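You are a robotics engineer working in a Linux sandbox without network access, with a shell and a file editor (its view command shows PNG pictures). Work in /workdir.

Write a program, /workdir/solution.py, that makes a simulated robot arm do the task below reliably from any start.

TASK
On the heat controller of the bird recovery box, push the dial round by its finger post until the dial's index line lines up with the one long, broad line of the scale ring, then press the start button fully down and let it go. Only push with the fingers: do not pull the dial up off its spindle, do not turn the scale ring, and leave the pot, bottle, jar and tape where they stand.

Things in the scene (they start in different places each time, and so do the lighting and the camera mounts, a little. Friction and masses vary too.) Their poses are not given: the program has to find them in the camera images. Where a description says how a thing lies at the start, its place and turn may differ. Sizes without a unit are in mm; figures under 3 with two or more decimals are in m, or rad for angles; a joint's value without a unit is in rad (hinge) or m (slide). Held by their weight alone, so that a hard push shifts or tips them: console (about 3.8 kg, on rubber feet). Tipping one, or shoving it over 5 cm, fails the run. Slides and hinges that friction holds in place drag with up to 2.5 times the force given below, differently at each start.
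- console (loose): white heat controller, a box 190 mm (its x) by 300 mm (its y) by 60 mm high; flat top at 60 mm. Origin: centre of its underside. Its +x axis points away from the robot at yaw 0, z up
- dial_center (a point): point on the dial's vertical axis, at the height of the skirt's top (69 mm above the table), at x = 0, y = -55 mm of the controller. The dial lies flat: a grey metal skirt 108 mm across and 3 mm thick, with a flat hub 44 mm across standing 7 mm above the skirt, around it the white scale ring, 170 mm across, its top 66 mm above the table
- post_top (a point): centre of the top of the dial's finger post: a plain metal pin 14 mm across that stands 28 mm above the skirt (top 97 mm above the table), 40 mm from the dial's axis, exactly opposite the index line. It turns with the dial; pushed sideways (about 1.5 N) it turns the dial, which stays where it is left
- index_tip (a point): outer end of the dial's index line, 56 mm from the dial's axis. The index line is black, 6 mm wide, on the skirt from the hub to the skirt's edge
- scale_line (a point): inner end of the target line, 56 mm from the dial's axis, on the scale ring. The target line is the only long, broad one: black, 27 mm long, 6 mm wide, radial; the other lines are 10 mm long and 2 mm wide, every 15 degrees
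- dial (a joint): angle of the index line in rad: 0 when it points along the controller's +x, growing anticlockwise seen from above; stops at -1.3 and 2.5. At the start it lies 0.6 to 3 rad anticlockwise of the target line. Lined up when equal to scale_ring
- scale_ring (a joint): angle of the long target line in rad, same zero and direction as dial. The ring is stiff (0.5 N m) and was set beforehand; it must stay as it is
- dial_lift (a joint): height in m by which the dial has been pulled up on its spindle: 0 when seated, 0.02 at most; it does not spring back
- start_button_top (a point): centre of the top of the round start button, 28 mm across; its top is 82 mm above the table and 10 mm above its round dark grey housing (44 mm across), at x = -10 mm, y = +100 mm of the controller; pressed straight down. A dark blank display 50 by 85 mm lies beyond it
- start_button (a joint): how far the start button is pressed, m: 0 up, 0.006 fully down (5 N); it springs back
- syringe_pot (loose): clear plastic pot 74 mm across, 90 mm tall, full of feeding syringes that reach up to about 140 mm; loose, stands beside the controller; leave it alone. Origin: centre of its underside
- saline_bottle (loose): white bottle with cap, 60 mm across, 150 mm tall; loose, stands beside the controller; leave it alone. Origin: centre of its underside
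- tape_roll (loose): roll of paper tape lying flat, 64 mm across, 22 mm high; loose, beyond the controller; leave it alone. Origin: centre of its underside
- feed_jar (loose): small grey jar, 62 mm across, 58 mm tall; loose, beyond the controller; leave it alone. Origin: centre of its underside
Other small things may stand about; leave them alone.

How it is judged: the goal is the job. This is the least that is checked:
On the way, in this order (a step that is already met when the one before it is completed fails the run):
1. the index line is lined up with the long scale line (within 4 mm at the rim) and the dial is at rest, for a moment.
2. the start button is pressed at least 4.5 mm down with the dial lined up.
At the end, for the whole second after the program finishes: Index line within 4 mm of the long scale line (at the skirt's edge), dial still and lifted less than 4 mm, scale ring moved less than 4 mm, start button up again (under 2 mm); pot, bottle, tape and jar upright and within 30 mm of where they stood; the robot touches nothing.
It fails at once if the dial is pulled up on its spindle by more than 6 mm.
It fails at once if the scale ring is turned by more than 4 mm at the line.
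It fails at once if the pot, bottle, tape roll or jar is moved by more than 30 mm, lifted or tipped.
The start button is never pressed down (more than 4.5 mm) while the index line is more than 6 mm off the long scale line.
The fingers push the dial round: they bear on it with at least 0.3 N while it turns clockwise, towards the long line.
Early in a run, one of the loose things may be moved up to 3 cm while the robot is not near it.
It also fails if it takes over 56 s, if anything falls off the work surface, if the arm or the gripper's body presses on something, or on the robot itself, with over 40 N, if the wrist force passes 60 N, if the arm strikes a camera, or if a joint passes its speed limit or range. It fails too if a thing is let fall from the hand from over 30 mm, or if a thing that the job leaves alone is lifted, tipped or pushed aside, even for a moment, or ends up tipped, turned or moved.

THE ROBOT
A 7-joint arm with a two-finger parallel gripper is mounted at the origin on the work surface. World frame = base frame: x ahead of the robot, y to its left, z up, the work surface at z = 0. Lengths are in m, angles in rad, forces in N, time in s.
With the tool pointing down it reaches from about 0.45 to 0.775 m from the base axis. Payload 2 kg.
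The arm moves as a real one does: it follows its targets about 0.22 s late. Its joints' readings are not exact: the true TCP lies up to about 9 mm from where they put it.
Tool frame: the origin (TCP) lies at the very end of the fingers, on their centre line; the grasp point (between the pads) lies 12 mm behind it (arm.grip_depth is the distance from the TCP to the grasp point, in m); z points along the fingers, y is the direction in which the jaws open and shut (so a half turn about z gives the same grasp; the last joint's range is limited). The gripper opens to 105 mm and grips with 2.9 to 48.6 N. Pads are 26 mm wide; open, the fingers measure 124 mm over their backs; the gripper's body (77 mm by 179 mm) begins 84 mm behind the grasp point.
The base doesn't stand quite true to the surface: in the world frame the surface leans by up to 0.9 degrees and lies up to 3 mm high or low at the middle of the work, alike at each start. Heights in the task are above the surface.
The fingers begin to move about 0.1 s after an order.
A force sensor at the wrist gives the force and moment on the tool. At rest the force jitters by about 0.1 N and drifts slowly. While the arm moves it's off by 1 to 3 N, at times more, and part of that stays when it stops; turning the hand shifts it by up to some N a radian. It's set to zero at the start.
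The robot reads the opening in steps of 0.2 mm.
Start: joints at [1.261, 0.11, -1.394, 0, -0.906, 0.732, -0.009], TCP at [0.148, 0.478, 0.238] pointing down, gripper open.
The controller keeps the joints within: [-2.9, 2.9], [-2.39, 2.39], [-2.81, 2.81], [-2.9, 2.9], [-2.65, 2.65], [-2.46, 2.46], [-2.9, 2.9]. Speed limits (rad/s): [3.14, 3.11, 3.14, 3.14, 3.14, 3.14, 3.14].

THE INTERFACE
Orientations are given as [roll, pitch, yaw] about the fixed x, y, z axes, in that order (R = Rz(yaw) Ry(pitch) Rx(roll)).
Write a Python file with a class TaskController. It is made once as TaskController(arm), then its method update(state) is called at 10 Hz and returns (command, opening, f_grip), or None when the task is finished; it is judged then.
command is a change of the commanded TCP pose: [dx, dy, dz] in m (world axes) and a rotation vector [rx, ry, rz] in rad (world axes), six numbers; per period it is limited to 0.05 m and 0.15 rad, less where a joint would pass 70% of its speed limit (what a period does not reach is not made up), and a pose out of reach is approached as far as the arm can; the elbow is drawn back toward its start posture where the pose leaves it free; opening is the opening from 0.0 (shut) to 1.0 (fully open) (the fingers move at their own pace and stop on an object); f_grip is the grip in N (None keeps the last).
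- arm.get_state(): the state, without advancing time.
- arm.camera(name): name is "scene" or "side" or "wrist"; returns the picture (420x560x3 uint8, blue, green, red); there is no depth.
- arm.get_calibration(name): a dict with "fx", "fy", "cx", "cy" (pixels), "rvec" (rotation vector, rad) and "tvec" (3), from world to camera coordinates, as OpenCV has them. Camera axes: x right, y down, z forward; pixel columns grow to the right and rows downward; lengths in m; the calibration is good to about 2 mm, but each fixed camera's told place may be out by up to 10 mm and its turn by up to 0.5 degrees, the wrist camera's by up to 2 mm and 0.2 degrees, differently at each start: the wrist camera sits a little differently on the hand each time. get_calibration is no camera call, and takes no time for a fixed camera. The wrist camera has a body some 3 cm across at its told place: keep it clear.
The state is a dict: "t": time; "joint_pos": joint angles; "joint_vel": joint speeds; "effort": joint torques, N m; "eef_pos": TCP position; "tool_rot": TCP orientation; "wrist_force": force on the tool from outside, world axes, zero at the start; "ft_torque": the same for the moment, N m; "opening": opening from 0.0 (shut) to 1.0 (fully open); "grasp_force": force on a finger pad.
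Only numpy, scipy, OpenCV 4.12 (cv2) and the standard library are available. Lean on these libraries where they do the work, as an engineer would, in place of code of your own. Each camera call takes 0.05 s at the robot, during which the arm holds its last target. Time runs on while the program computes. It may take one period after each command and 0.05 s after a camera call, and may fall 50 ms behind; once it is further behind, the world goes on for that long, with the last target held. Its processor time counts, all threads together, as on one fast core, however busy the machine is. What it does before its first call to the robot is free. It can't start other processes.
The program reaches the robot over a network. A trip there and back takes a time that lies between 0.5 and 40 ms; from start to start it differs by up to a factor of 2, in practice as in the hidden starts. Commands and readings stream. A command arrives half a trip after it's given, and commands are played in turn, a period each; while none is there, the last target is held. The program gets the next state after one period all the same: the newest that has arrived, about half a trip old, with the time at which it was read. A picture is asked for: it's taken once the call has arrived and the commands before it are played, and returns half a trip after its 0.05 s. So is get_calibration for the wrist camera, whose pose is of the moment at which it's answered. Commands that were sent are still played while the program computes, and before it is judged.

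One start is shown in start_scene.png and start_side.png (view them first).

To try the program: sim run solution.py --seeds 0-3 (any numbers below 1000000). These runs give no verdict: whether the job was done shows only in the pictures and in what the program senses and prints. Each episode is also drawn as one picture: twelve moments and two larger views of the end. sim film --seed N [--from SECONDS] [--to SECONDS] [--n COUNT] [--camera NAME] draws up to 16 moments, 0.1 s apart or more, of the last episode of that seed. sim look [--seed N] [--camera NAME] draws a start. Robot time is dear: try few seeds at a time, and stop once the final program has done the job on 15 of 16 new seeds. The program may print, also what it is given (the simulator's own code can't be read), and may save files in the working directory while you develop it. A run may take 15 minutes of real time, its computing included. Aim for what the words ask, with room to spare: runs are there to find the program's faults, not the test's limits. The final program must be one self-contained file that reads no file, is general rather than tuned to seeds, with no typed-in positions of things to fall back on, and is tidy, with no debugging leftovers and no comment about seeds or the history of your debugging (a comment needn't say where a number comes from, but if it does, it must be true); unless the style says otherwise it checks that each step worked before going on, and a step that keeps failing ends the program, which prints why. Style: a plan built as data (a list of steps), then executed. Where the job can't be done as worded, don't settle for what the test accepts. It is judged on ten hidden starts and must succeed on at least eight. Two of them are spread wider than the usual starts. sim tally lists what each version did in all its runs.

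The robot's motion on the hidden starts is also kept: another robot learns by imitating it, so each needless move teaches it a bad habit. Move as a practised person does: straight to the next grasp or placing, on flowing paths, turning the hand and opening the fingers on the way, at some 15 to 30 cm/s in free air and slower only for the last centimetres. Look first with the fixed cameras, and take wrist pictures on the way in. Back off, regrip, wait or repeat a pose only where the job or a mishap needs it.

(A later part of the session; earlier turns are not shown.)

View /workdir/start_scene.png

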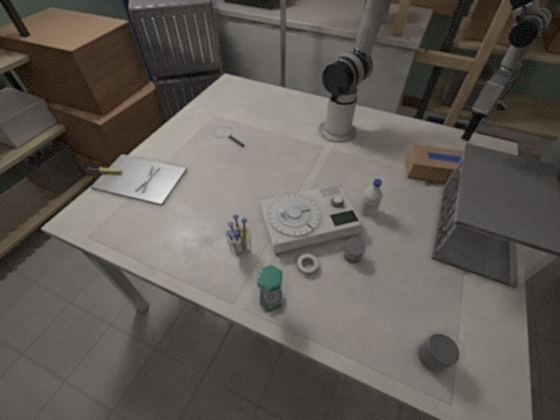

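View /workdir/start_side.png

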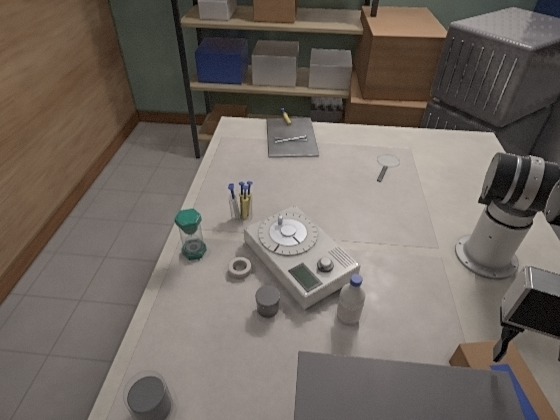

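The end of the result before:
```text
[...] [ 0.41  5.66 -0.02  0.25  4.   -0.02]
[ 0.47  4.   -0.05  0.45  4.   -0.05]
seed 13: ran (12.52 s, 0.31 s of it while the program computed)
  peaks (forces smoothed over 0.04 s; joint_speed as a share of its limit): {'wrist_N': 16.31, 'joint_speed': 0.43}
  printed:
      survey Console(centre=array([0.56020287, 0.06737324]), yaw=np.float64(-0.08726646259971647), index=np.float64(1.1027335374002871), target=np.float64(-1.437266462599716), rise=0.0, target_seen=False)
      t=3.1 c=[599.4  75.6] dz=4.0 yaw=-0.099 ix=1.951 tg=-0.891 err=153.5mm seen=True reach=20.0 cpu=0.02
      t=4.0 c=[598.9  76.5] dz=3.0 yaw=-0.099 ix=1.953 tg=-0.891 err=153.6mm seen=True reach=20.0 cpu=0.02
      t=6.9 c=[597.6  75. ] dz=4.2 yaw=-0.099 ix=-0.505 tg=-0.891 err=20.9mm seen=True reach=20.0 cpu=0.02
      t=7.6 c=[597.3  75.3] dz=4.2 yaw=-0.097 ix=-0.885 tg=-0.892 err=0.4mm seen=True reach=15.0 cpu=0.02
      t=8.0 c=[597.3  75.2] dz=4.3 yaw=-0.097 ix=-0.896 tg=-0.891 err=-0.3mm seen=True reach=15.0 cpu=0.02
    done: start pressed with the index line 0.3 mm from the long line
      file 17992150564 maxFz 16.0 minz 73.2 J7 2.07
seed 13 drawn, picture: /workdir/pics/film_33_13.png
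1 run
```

```bash
cd /workdir; sed -n '1,60p;/^class Hand/,$p' solution.py; awk 'length>100' solution.py
```

```text
"""Set the heat controller's dial to the long scale line, then press start.

The fixed cameras find the controller; the wrist camera measures it on the way
in. The shut fingers push the post round while the hand turns with the dial, so
the wrist camera stays over the index line. The button is pressed by feel.

Lengths are in m and angles in rad. A hand pose is (x, y, z, heading): the tool
points down, and the heading is the direction from the fingers to the camera.
"""
from dataclasses import dataclass, replace
from typing import Callable, Optional

import cv2
import numpy as np
from scipy.interpolate import BPoly
from scipy.ndimage import uniform_filter1d
from scipy.optimize import least_squares

# The controller, measured from the dial's axis and from the table.
Z_DISPLAY, Z_RING, Z_SKIRT, Z_BUTTON = 0.061, 0.066, 0.069, 0.082
R_POST, R_SKIRT, R_TICK, R_RING = 0.040, 0.054, 0.078, 0.085
TICK_COUNT = 24
TICK_PITCH = 2 * np.pi / TICK_COUNT
DIAL_STOPS = (-1.3, 2.5)
CASE_CENTRE, CASE_HALF = np.array([0.0, 0.055]), np.array([0.095, 0.150])
DISPLAY_CENTRE, DISPLAY_HALF = np.array([0.055, 0.155]), np.array([0.025, 0.0425])
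BUTTON_CENTRE, R_HOUSING, BUTTON_TRAVEL = np.array([-0.010, 0.155]), 0.022, 0.006

# Vision.
WORKSPACE_CENTRE, WORKSPACE_HALF = np.array([0.6, 0.0]), 0.34
CELL, TEMPLATE_CELLS = 0.004, 56
YAWS = np.radians(np.arange(-90, 91, 5))
MIN_MATCH, MIN_WRIST_MATCH = 0.35, 0.25     # share of the outline that must be seen
MIN_TICKS = 7
TICK_CONTRAST, LINE_CONTRAST, EDGE_CONTRAST = 0.08, 0.2, 0.15   # log brightness
HAND_IN_PICTURE = (np.s_[190:, 172:328], np.s_[305:, :])

# Motion.
PERIOD = 0.1
ACCELERATION = 0.45
TURN_RADIUS = 0.04              # path length that one rad of hand turn counts for
MAX_TWIST = 2.75                # of the heading from the arm's direction
Z_LOOK, Z_CLEAR, Z_PUSH, Z_END = 0.165, 0.122, 0.086, 0.135
REACH_RANGE = (0.009, 0.025)    # from the TCP to the post's axis when they touch
SAFE_REACH = 0.020              # assumed until measured; errs towards stopping short
RUN_UP = 0.20                   # dial angle by which the fingers land behind the post
LAST_STRETCH = 0.10             # dial angle still to go at the picture during the push
CREEP = 0.015                   # dial angle that the arm adds as it comes to rest
FINE_ERROR, GOOD_ERROR = 0.03, 0.048    # shortfall worth a nudge; largest error accepted
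BUMP_FORCE, PRESS_FORCE, SPRING_FORCE = 14.0, 9.0, 1.2
GRIP_FORCE = 15.0
MAX_TRIES, MAX_NUDGES = 3, 6
TIME_LIMIT = 50.0


class StepFailed(Exception):
    """A step did not have its effect; the message says why."""


# ---------------------------------------------------------------- geometry
class Hand:
    """Moves the shut, downward hand. Its generators yield one command per period."""

    def __init__(self, state):
        self.state = state
        self.pose = hand_pose(state)
        self.speed = 0.0

    def go(self, pose):
        change, self.pose = pose - self.pose, pose
        yield np.array([*change[:3], 0, 0, change[3]]), 0.0, GRIP_FORCE

    def follow(self, path, speed, end_speed=0.0, max_force=BUMP_FORCE):
        """Run along a path. With an end speed, the next path takes over on the move."""
        strides = np.linalg.norm(np.diff(path, axis=0) * [1, 1, 1, TURN_RADIUS], axis=1)
        marks = np.concatenate([[0], np.cumsum(strides)])
        done, change = 0.0, ACCELERATION * PERIOD
        while marks[-1] - done > max(0.9 * end_speed * PERIOD, 1e-6):
            if np.linalg.norm(self.state["wrist_force"]) > max_force:
                raise StepFailed("the fingers ran into something")
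            braking = np.sqrt(end_speed ** 2 + 2 * ACCELERATION * (marks[-1] - done)
                              + change ** 2 / 4) - change / 2
            self.speed = min(max(speed, self.speed - change), self.speed + change,
                             max(braking, end_speed, change / 4))
            done += self.speed * PERIOD
            yield from self.go(np.array([np.interp(done, marks, axis) for axis in path.T]))
        self.speed = min(self.speed, end_speed)

    def settle(self):
        """Let the arm catch up with its target."""
        self.speed = 0.0
        for _ in range(10):
            yield from self.go(self.pose)
            if np.linalg.norm(self.state["eef_pos"][:2] - self.pose[:2]) < 0.0008:
                return


# -------------------------------------------------------------------- plan

@dataclass(frozen=True)
class Step:
    name: str
    action: Callable            # a generator; raises StepFailed if its check fails
    retry_from: Optional[str] = None    # the step to go back to, if not this one


class TaskController:
    def __init__(self, arm):
        self.arm = arm
        self.hand = None
        self.console = None
        self.side = 1           # +1 to push clockwise, -1 to push back
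        self.reach = SAFE_REACH
        self.angle = None       # dial angle for which the hand is posed, while at the post
        self.stand_back = 0.0
        self.commands = self.execute([
            Step("survey", self.survey),
            Step("approach", self.approach),
            Step("land", self.land, retry_from="approach"),
            Step("turn", self.turn, retry_from="approach"),
            Step("leave", self.leave, retry_from="approach"),
            Step("press", self.press, retry_from="leave"),
            Step("withdraw", self.withdraw),
        ])

    def update(self, state):
        self.hand = self.hand or Hand(state)
        self.hand.state = state
        return next(self.commands, None)

    def execute(self, plan):
        names = [step.name for step in plan]
        failures = dict.fromkeys(names, 0)
        position = 0
        while position < len(plan):
            step = plan[position]
            try:
                yield from step.action()
                position += 1
            except StepFailed as reason:
                failures[step.name] += 1
                print(f"step '{step.name}' failed: {reason}")
                yield from self.rise_clear()
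                if failures[step.name] >= MAX_TRIES or self.hand.state["t"] > TIME_LIMIT:
                    print(f"giving up at step '{step.name}': {reason}")
                    return
                position = names.index(step.retry_from or step.name)
        print(f"done: start pressed with the index line "
              f"{abs(self.console.error) * R_SKIRT * 1000:.1f} mm from the long line")

    # Steps

    def survey(self):
        """Find the controller with the fixed cameras."""
        self.console = find_console([View(self.arm.camera(name), self.arm.get_calibration(name))
                                     for name in ("side", "scene")])
        yield from ()

    def approach(self):
        """Swing in over the post and find the dial anew, as it may have been moved."""
        self.choose_side()
        goal = at_height(self.landing_pose(), Z_LOOK + self.stand_back)
        goal[:2] -= self.stand_back * unit(goal[3])
        start = self.hand.pose
        yield from self.hand.follow(curve(start, at_height(goal, max(start[2], goal[2])), goal),
                                    0.28, end_speed=0.08)
        view, _ = self.wrist_view()
        yaws = YAWS[abs(YAWS - self.console.yaw) < 0.3]
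        score, centre, yaw = match_outline(view, self.console.centre, 0.07, yaws)
        self.stand_back = 0.04      # should another approach be needed, show more of the dial
        rough = replace(self.console, centre=centre, yaw=yaw)
        try:
            self.console = measure_console(view, rough)
        except StepFailed:
            if score < MIN_WRIST_MATCH:
                raise
            self.console = rough    # the hand still hides the dial; the next look will show it

    def land(self):
        """Bring the fingertips down behind the post, with one more look above it."""
        self.choose_side()
        above = at_height(self.landing_pose(), Z_CLEAR + self.console.rise)
        start = self.hand.pose
        halfway = (start[2] + above[2]) / 2
        yield from self.hand.follow(
            curve(start, at_height(start, halfway), at_height(above, halfway), above),
            0.12, end_speed=0.06)
        self.look()
        start, goal = self.hand.pose, self.landing_pose()
        if np.linalg.norm(start[:2] - goal[:2]) > 0.012:
            raise StepFailed("the post is not where it was seen before")
        yield from self.hand.follow(curve(start, at_height(goal, start[2] - 0.01), goal),
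                                    0.08, end_speed=0.02)

    def turn(self):
        """Push the post round, correcting the last stretch from wrist pictures."""
        self.angle = self.console.index + self.side * RUN_UP
        if not self.console.target_seen and abs(self.console.error) > 1.2:
            yield from self.push_to(self.console.target + self.side * 0.8, end_speed=0.06)
            self.look()
        yield from self.push_to(self.console.target + self.side * LAST_STRETCH, end_speed=0.02)
        before = self.console.index
        seen_from = self.look()
        if self.side * (before - self.console.index) > FINE_ERROR:
            self.learn_reach(seen_from)
        for _ in range(MAX_NUDGES):
            yield from self.push_to(self.console.target + self.side * CREEP)
            yield from self.hand.settle()
            seen_from = self.look()
            if self.side * self.console.error < FINE_ERROR:
                break
            self.learn_reach(seen_from)
        self.check_lined_up()

    def leave(self):
        """Get clear of the post and check that the dial stayed put."""
        yield from self.hand.follow(self.way_up(Z_CLEAR + self.console.rise), 0.15, end_speed=0.10)
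        self.look()
        self.check_lined_up()

    def press(self):
        """Arc over to the button and press until it is felt to bottom out."""
        hand, top = self.hand, Z_BUTTON + self.console.rise
        above = np.array([*self.console.button, top + 0.008, hand.pose[3]])
        crest = hand.pose[2] + 0.025
        yield from hand.follow(
            curve(hand.pose, at_height(hand.pose, crest), at_height(above, crest),
                  at_height(above, crest - 0.015), above), 0.22, end_speed=0.03)
        heights, forces = [], []
        while len(forces) < 4 or forces[-1] - np.median(forces[:4]) < PRESS_FORCE:
            if hand.pose[2] < top - 0.025:
                raise StepFailed("the button was not felt")
            speed = 0.03 if hand.pose[2] > top + 0.001 else 0.015
            yield from hand.go(hand.pose - [0, 0, speed * PERIOD, 0])
            heights.append(hand.state["eef_pos"][2])
            forces.append(hand.state["wrist_force"][2])
        to_go, forces = np.array(heights) - heights[-1], np.array(forces)
        free = forces[to_go > BUTTON_TRAVEL]
        sprung = forces[(to_go > 0.0005) & (to_go < BUTTON_TRAVEL * 2 / 3)]
        if not (len(free) and len(sprung) and sprung.mean() - np.median(free) > SPRING_FORCE):
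            raise StepFailed("what the fingers pressed did not give like the button")

    def withdraw(self):
        """Let the button go and check that the hand is free."""
        yield from self.rise_clear()
        if np.linalg.norm(self.hand.state["wrist_force"]) > PRESS_FORCE:
            raise StepFailed("the hand still touches something")

    # Parts of steps

    def choose_side(self):
        self.side = 1 if self.console.error > 0 else -1
        self.reach = SAFE_REACH

    def pushing_pose(self, angle):
        """Hand pose with the back of a finger on the post when the dial is at this angle."""
        xy = (self.console.centre - R_POST * unit(angle)
              - self.side * self.reach * unit(angle + np.pi / 2))
        bearing = np.arctan2(xy[1], xy[0])
        heading = np.clip(angle, bearing - MAX_TWIST, bearing + MAX_TWIST)
        return np.array([*xy, Z_PUSH + self.console.rise, heading])

    def landing_pose(self):
        return self.pushing_pose(self.console.index + self.side * RUN_UP)

    def push_to(self, angle, end_speed=0.0):
        path = np.array([self.pushing_pose(a) for a in np.linspace(self.angle, angle, 60)])
        path += np.linspace(1, 0, len(path))[:, None] * (self.hand.pose - path[0])
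        self.angle = angle
        yield from self.hand.follow(path, 0.075, end_speed)

    def way_up(self, height):
        """Path up to a height. It eases off the post first, so as not to drag the dial up."""
        start = self.hand.pose
        clear = start.copy()
        if self.angle is not None:
            clear[:2] -= self.side * 0.012 * unit(self.angle + np.pi / 2)
            self.angle = None
        return curve(start, clear, clear, clear, at_height(clear, max(start[2], height)))

    def rise_clear(self):
        self.hand.speed = 0.0
        yield from self.hand.follow(self.way_up(Z_END), 0.2, max_force=np.inf)
        yield from self.hand.settle()

    def wrist_view(self):
        """A wrist picture, and the arm's state when it was taken."""
        calibration = self.arm.get_calibration("wrist")
        state = self.arm.get_state()
        return View(self.arm.camera("wrist"), calibration, HAND_IN_PICTURE), state

    def look(self):
        view, state = self.wrist_view()
        self.console = measure_console(view, self.console)
        return state

    def learn_reach(self, state):
        """Take over how far the post stood from the TCP, square to the finger's back."""
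        post = self.console.centre - R_POST * unit(self.console.index)
        x, y, _, heading = hand_pose(state)
        reach = self.side * (post - [x, y]) @ unit(heading + np.pi / 2)
        if not REACH_RANGE[0] < reach < REACH_RANGE[1]:
            raise StepFailed("the post does not follow the fingers")
        self.reach = reach

    def check_lined_up(self):
        if not self.console.target_seen:
            raise StepFailed("the long scale line was not seen")
        if abs(self.console.error) > GOOD_ERROR:
            raise StepFailed(f"the index line is {self.console.error * R_SKIRT * 1000:.1f} mm off")
            return (view.project(p[:2] + R_TICK * unit(p[3] + seen), Z_RING + p[2]) - pixels).ravel()
```

```bash
cd /workdir; python3 - <<'E'
s=open('solution.py').read()
s=s.replace("""            return (view.project(p[:2] + R_TICK * unit(p[3] + seen), Z_RING + p[2]) - pixels).ravel()
""","""            model = view.project(p[:2] + R_TICK * unit(p[3] + seen), Z_RING + p[2])
            return (model - pixels).ravel()
""")
open('solution.py','w').write(s)
E
sim run solution.py --seeds 100-107
```

```text
seed 100: ran (11.47 s, 0.31 s of it while the program computed)
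  peaks (forces smoothed over 0.04 s; joint_speed as a share of its limit): {'wrist_N': 14.34, 'joint_speed': 0.42}
  printed:
    done: start pressed with the index line 0.0 mm from the long line
seed 101: ran (12.32 s, 0.3 s of it while the program computed)
  peaks (forces smoothed over 0.04 s; joint_speed as a share of its limit): {'wrist_N': 15.64, 'joint_speed': 0.41}
  printed:
    done: start pressed with the index line 0.8 mm from the long line
seed 102: ran (11.42 s, 0.31 s of it while the program computed)
  peaks (forces smoothed over 0.04 s; joint_speed as a share of its limit): {'wrist_N': 15.97, 'joint_speed': 0.43}
  printed:
    done: start pressed with the index line 0.4 mm from the long line
seed 103: ran (12.02 s, 0.31 s of it while the program computed)
  peaks (forces smoothed over 0.04 s; joint_speed as a share of its limit): {'wrist_N': 19.97, 'joint_speed': 0.4}
  printed:
    done: start pressed with the index line 0.7 mm from the long line
seed 104: ran (12.63 s, 0.31 s of it while the program computed)
  peaks (forces smoothed over 0.04 s; joint_speed as a share of its limit): {'wrist_N': 18.92, 'joint_speed': 0.43}
  printed:
    done: start pressed with the index line 0.2 mm from the long line
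seed 105: ran (11.19 s, 0.33 s of it while the program computed)
  peaks (forces smoothed over 0.04 s; joint_speed as a share of its limit): {'wrist_N': 20.84, 'joint_speed': 0.44}
  printed:
    done: start pressed with the index line 0.1 mm from the long line
seed 106: ran (11.08 s, 0.32 s of it while the program computed)
  peaks (forces smoothed over 0.04 s; joint_speed as a share of its limit): {'wrist_N': 21.49, 'joint_speed': 0.4}
  printed:
    done: start pressed with the index line 0.7 mm from the long line
seed 107: ran (11.63 s, 0.31 s of it while the program computed)
  peaks (forces smoothed over 0.04 s; joint_speed as a share of its limit): {'wrist_N': 13.43, 'joint_speed': 0.42}
  printed:
    done: start pressed with the index line 0.7 mm from the long line
seed 100 drawn, picture: /workdir/pics/film_41_100.png
seed 101 drawn, picture: /workdir/pics/film_41_101.png
seed 102 drawn, picture: /workdir/pics/film_41_102.png
seed 103 drawn, picture: /workdir/pics/film_41_103.png
seed 104 drawn, picture: /workdir/pics/film_41_104.png
seed 105 drawn, picture: /workdir/pics/film_41_105.png
seed 106 drawn, picture: /workdir/pics/film_41_106.png
seed 107 drawn, picture: /workdir/pics/film_41_107.png
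8 run
```

```bash
cd /workdir; sim run solution.py --seeds 108-115 | grep -v drawn; python3 - <<'E'
import cv2,glob,numpy as np
fs=[glob.glob(f'pics/film_*_{s}.png')[0] for s in range(100,116)]
I=[cv2.imread(f) for f in fs]
g=lambda t:np.vstack([np.hstack(t[i:i+4]) for i in range(0,16,4)])
cv2.imwrite('pics/a.png',g([cv2.resize(i[675:1040,:600],None,fx=.75,fy=.75,interpolation=cv2.INTER_AREA) for i in I]))
cv2.imwrite('pics/b.png',g([cv2.resize(np.hstack([i[70:175,70:230],i[520:625,970:1130]]),None,fx=1.5,fy=1.5,interpolation=cv2.INTER_CUBIC) for i in I]))
E
sim film --seed 104 --from 3.5 --to 11 --n 16 --camera side
```

View /workdir/pics/a.png

View /workdir/pics/b.png

```text
seed 108: ran (11.7 s, 0.33 s of it while the program computed)
  peaks (forces smoothed over 0.04 s; joint_speed as a share of its limit): {'wrist_N': 14.87, 'joint_speed': 0.42}
  printed:
    done: start pressed with the index line 0.8 mm from the long line
seed 109: ran (11.18 s, 0.33 s of it while the program computed)
  peaks (forces smoothed over 0.04 s; joint_speed as a share of its limit): {'wrist_N': 26.88, 'joint_speed': 0.42}
  printed:
    done: start pressed with the index line 0.1 mm from the long line
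seed 110: ran (12.63 s, 0.32 s of it while the program computed)
  peaks (forces smoothed over 0.04 s; joint_speed as a share of its limit): {'wrist_N': 16.0, 'joint_speed': 0.42}
  printed:
    done: start pressed with the index line 0.6 mm from the long line
seed 111: ran (11.69 s, 0.33 s of it while the program computed)
  peaks (forces smoothed over 0.04 s; joint_speed as a share of its limit): {'wrist_N': 15.75, 'joint_speed': 0.41}
  printed:
    done: start pressed with the index line 0.3 mm from the long line
seed 112: ran (11.82 s, 0.3 s of it while the program computed)
  peaks (forces smoothed over 0.04 s; joint_speed as a share of its limit): {'wrist_N': 17.08, 'joint_speed': 0.44}
  printed:
    done: start pressed with the index line 0.5 mm from the long line
seed 113: ran (12.03 s, 0.31 s of it while the program computed)
  peaks (forces smoothed over 0.04 s; joint_speed as a share of its limit): {'wrist_N': 22.07, 'joint_speed': 0.43}
  printed:
    done: start pressed with the index line 0.1 mm from the long line
seed 114: ran (11.83 s, 0.31 s of it while the program computed)
  peaks (forces smoothed over 0.04 s; joint_speed as a share of its limit): {'wrist_N': 17.71, 'joint_speed': 0.42}
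  printed:
    done: start pressed with the index line 0.8 mm from the long line
seed 115: ran (11.62 s, 0.31 s of it while the program computed)
  peaks (forces smoothed over 0.04 s; joint_speed as a share of its limit): {'wrist_N': 20.3, 'joint_speed': 0.44}
  printed:
    done: start pressed with the index line 0.5 mm from the long line
8 run
picture: /workdir/pics/part_0_104.png
```

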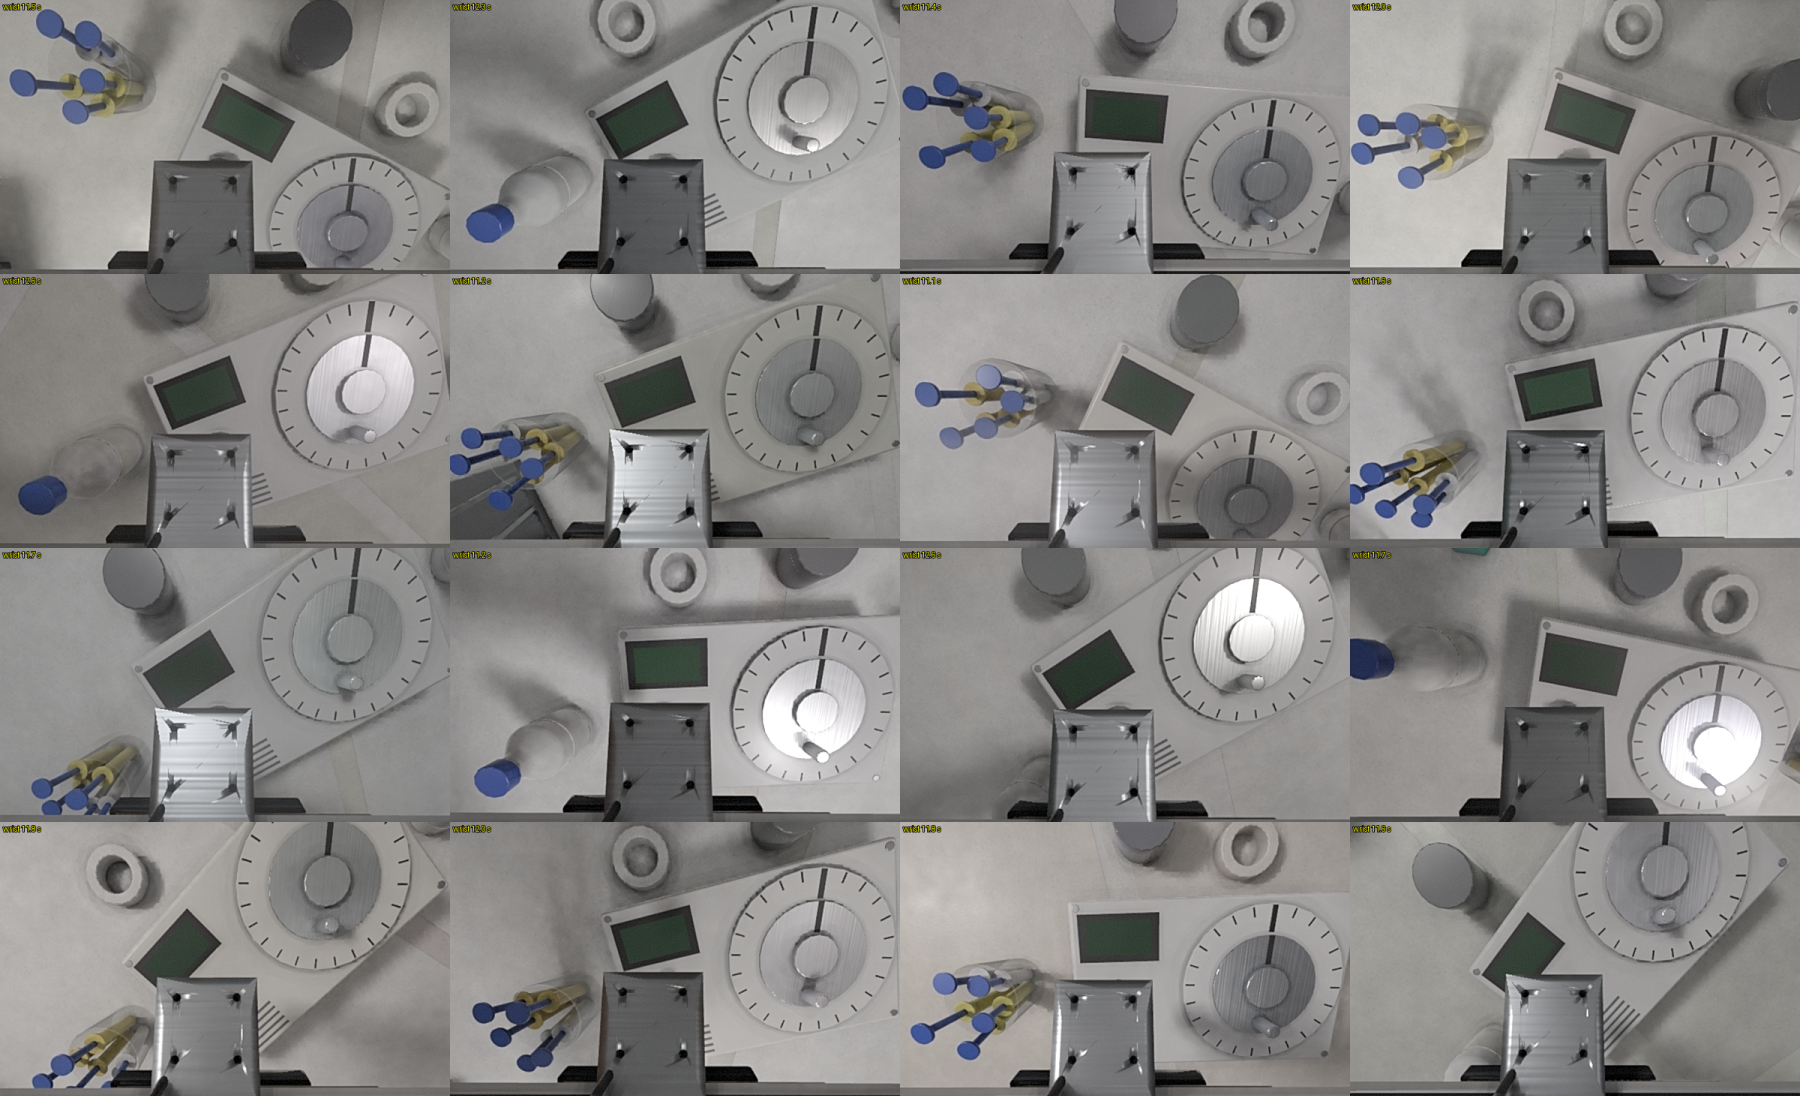

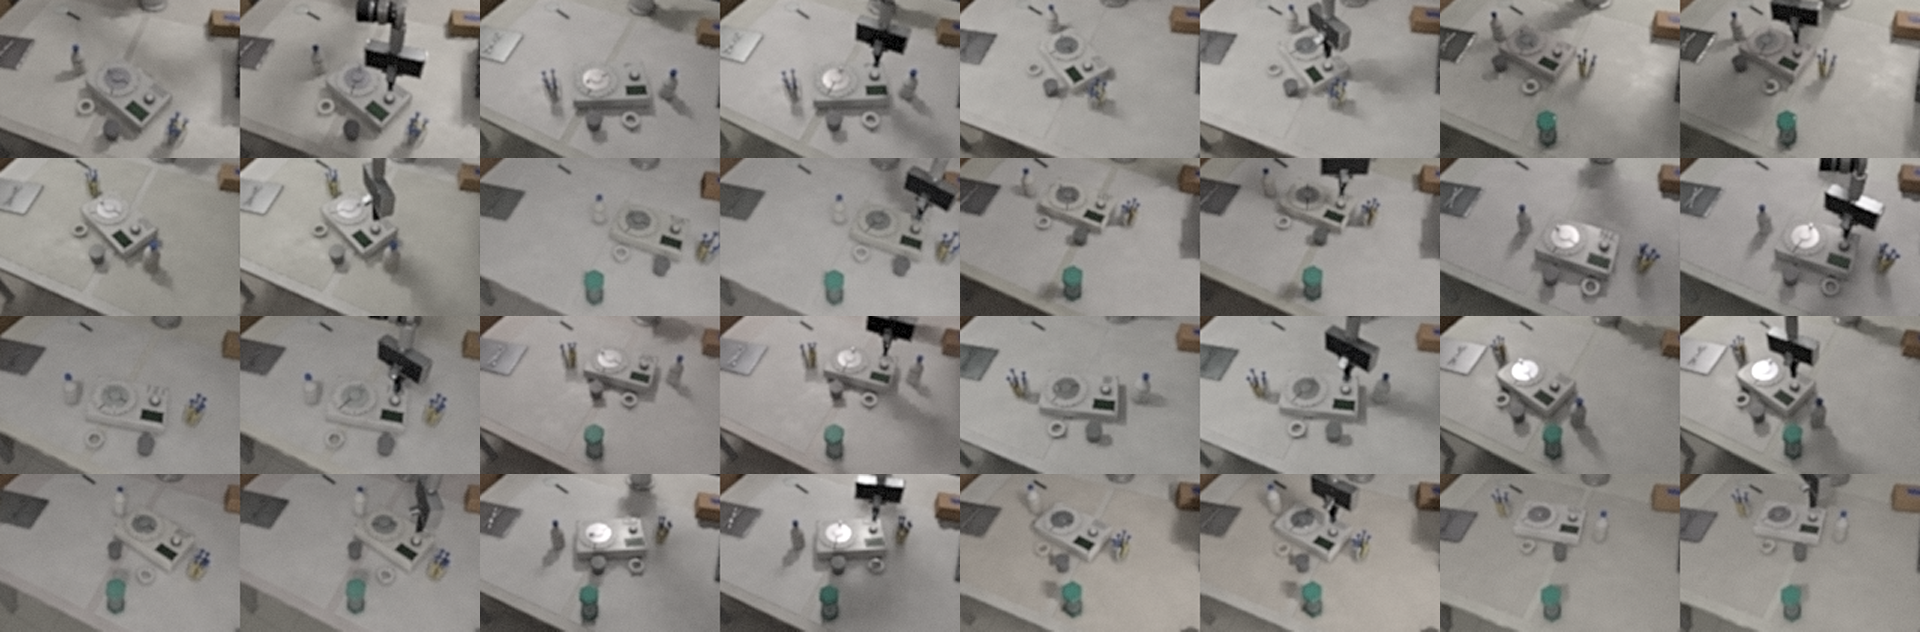

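View /workdir/pics/part_0_104.png

```bash
cd /workdir; for s in 112 115; do sim film --seed $s --from 7.6 --to 8.8 --n 4 --camera wrist; done; python3 -c "
import cv2,glob,numpy as np
cv2.imwrite('pics/a.png',np.vstack([cv2.imread(glob.glob(f'pics/part_*_{s}.png')[0]) for s in (112,115)]))"; sim tally; mkdir -p dev; mv probe*.py dev*.py t[0-9].py v*.py tail.py data dev/; rm -rf __pycache__; ls
```

View /workdir/pics/a.png

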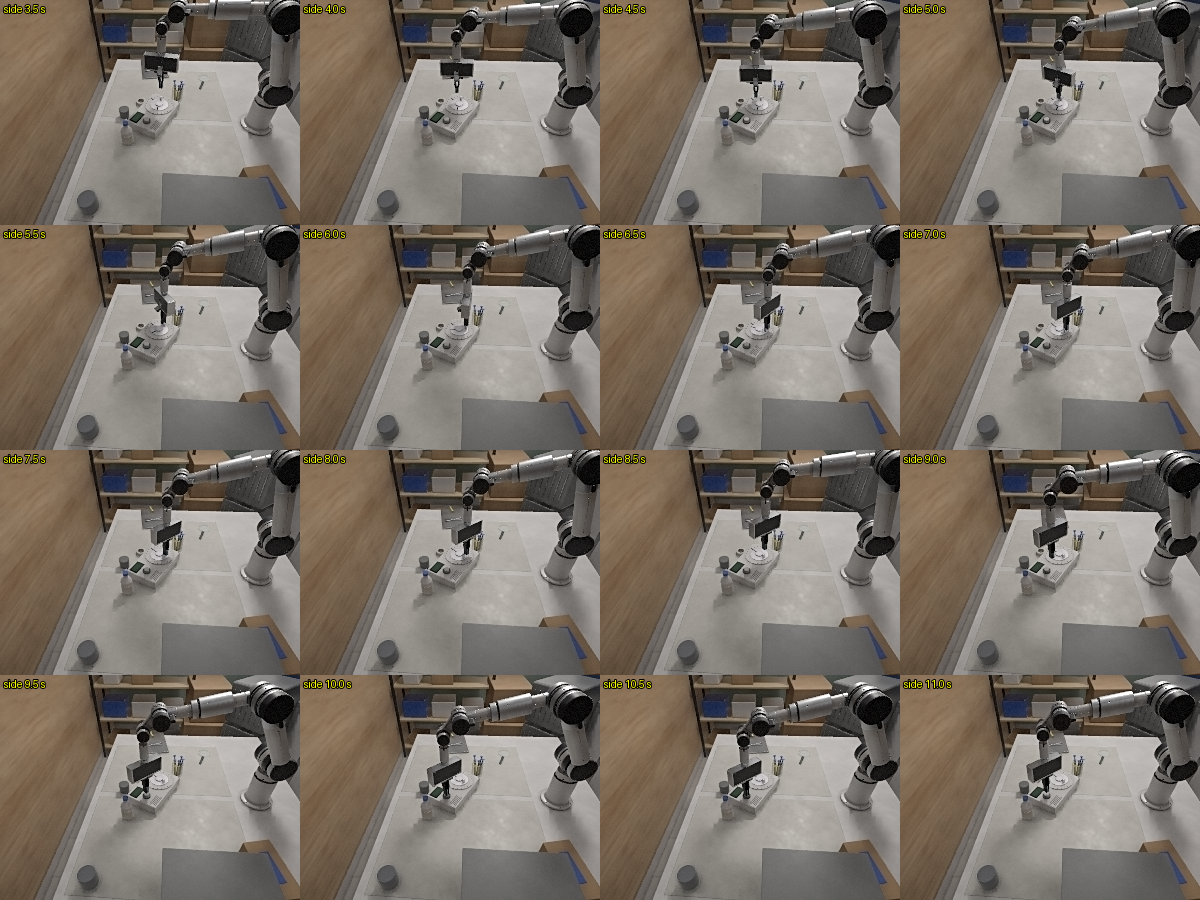

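```text
picture: /workdir/pics/part_1_112.png
picture: /workdir/pics/part_2_115.png
version 1, probe0.py: 14 runs, on seeds 0-13; peak wrist force 0 N, highest fall 0 mm, largest shift of a thing to be left alone 0 mm
version 2, probe1.py: 4 runs, on seeds 9-12; peak wrist force 1 N, highest fall 0 mm, largest shift of a thing to be left alone 0 mm
version 3, dev.py: 2 runs, on seeds 9-10; peak wrist force 21 N, highest fall 0 mm, largest shift of a thing to be left alone 0 mm
version 4, dev.py: 4 runs, on seeds 5-8; peak wrist force 25 N, highest fall 0 mm, largest shift of a thing to be left alone 0 mm
version 5, dev.py: 4 runs, on seeds 2-5; peak wrist force 21 N, highest fall 0 mm, largest shift of a thing to be left alone 0 mm
version 6, dev2.py: 1 runs, on seeds 5; peak wrist force 14 N, highest fall 0 mm, largest shift of a thing to be left alone 0 mm
version 7, dev3.py: 3 runs, on seeds 11-13; peak wrist force 18 N, highest fall 0 mm, largest shift of a thing to be left alone 0 mm
version 8, dev3.py: 1 runs, on seeds 13; peak wrist force 16 N, highest fall 0 mm, largest shift of a thing to be left alone 0 mm
version 9, solution.py as it stands: 16 runs, on seeds 100-115; peak wrist force 27 N, highest fall 0 mm, largest shift of a thing to be left alone 0 mm
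dev
pics
solution.py
start_scene.png
start_side.png
```

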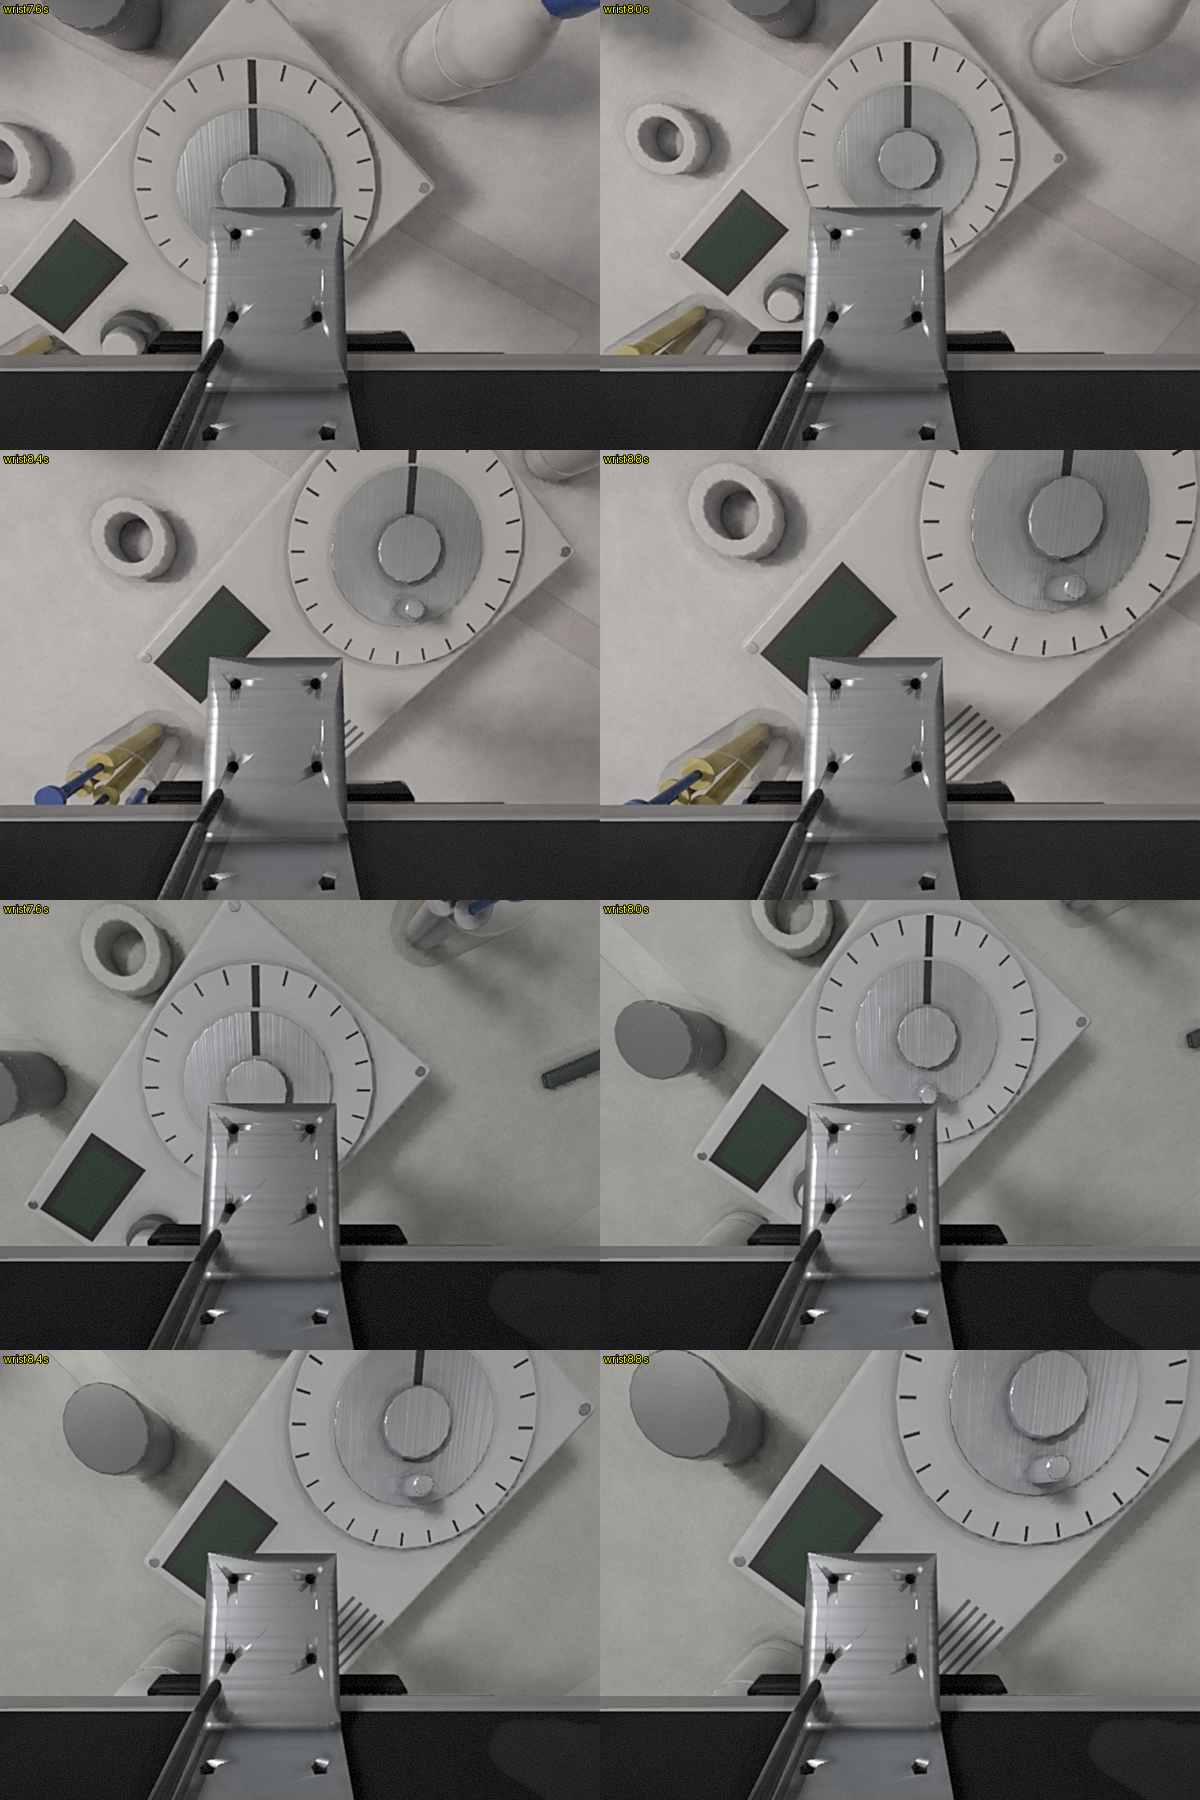

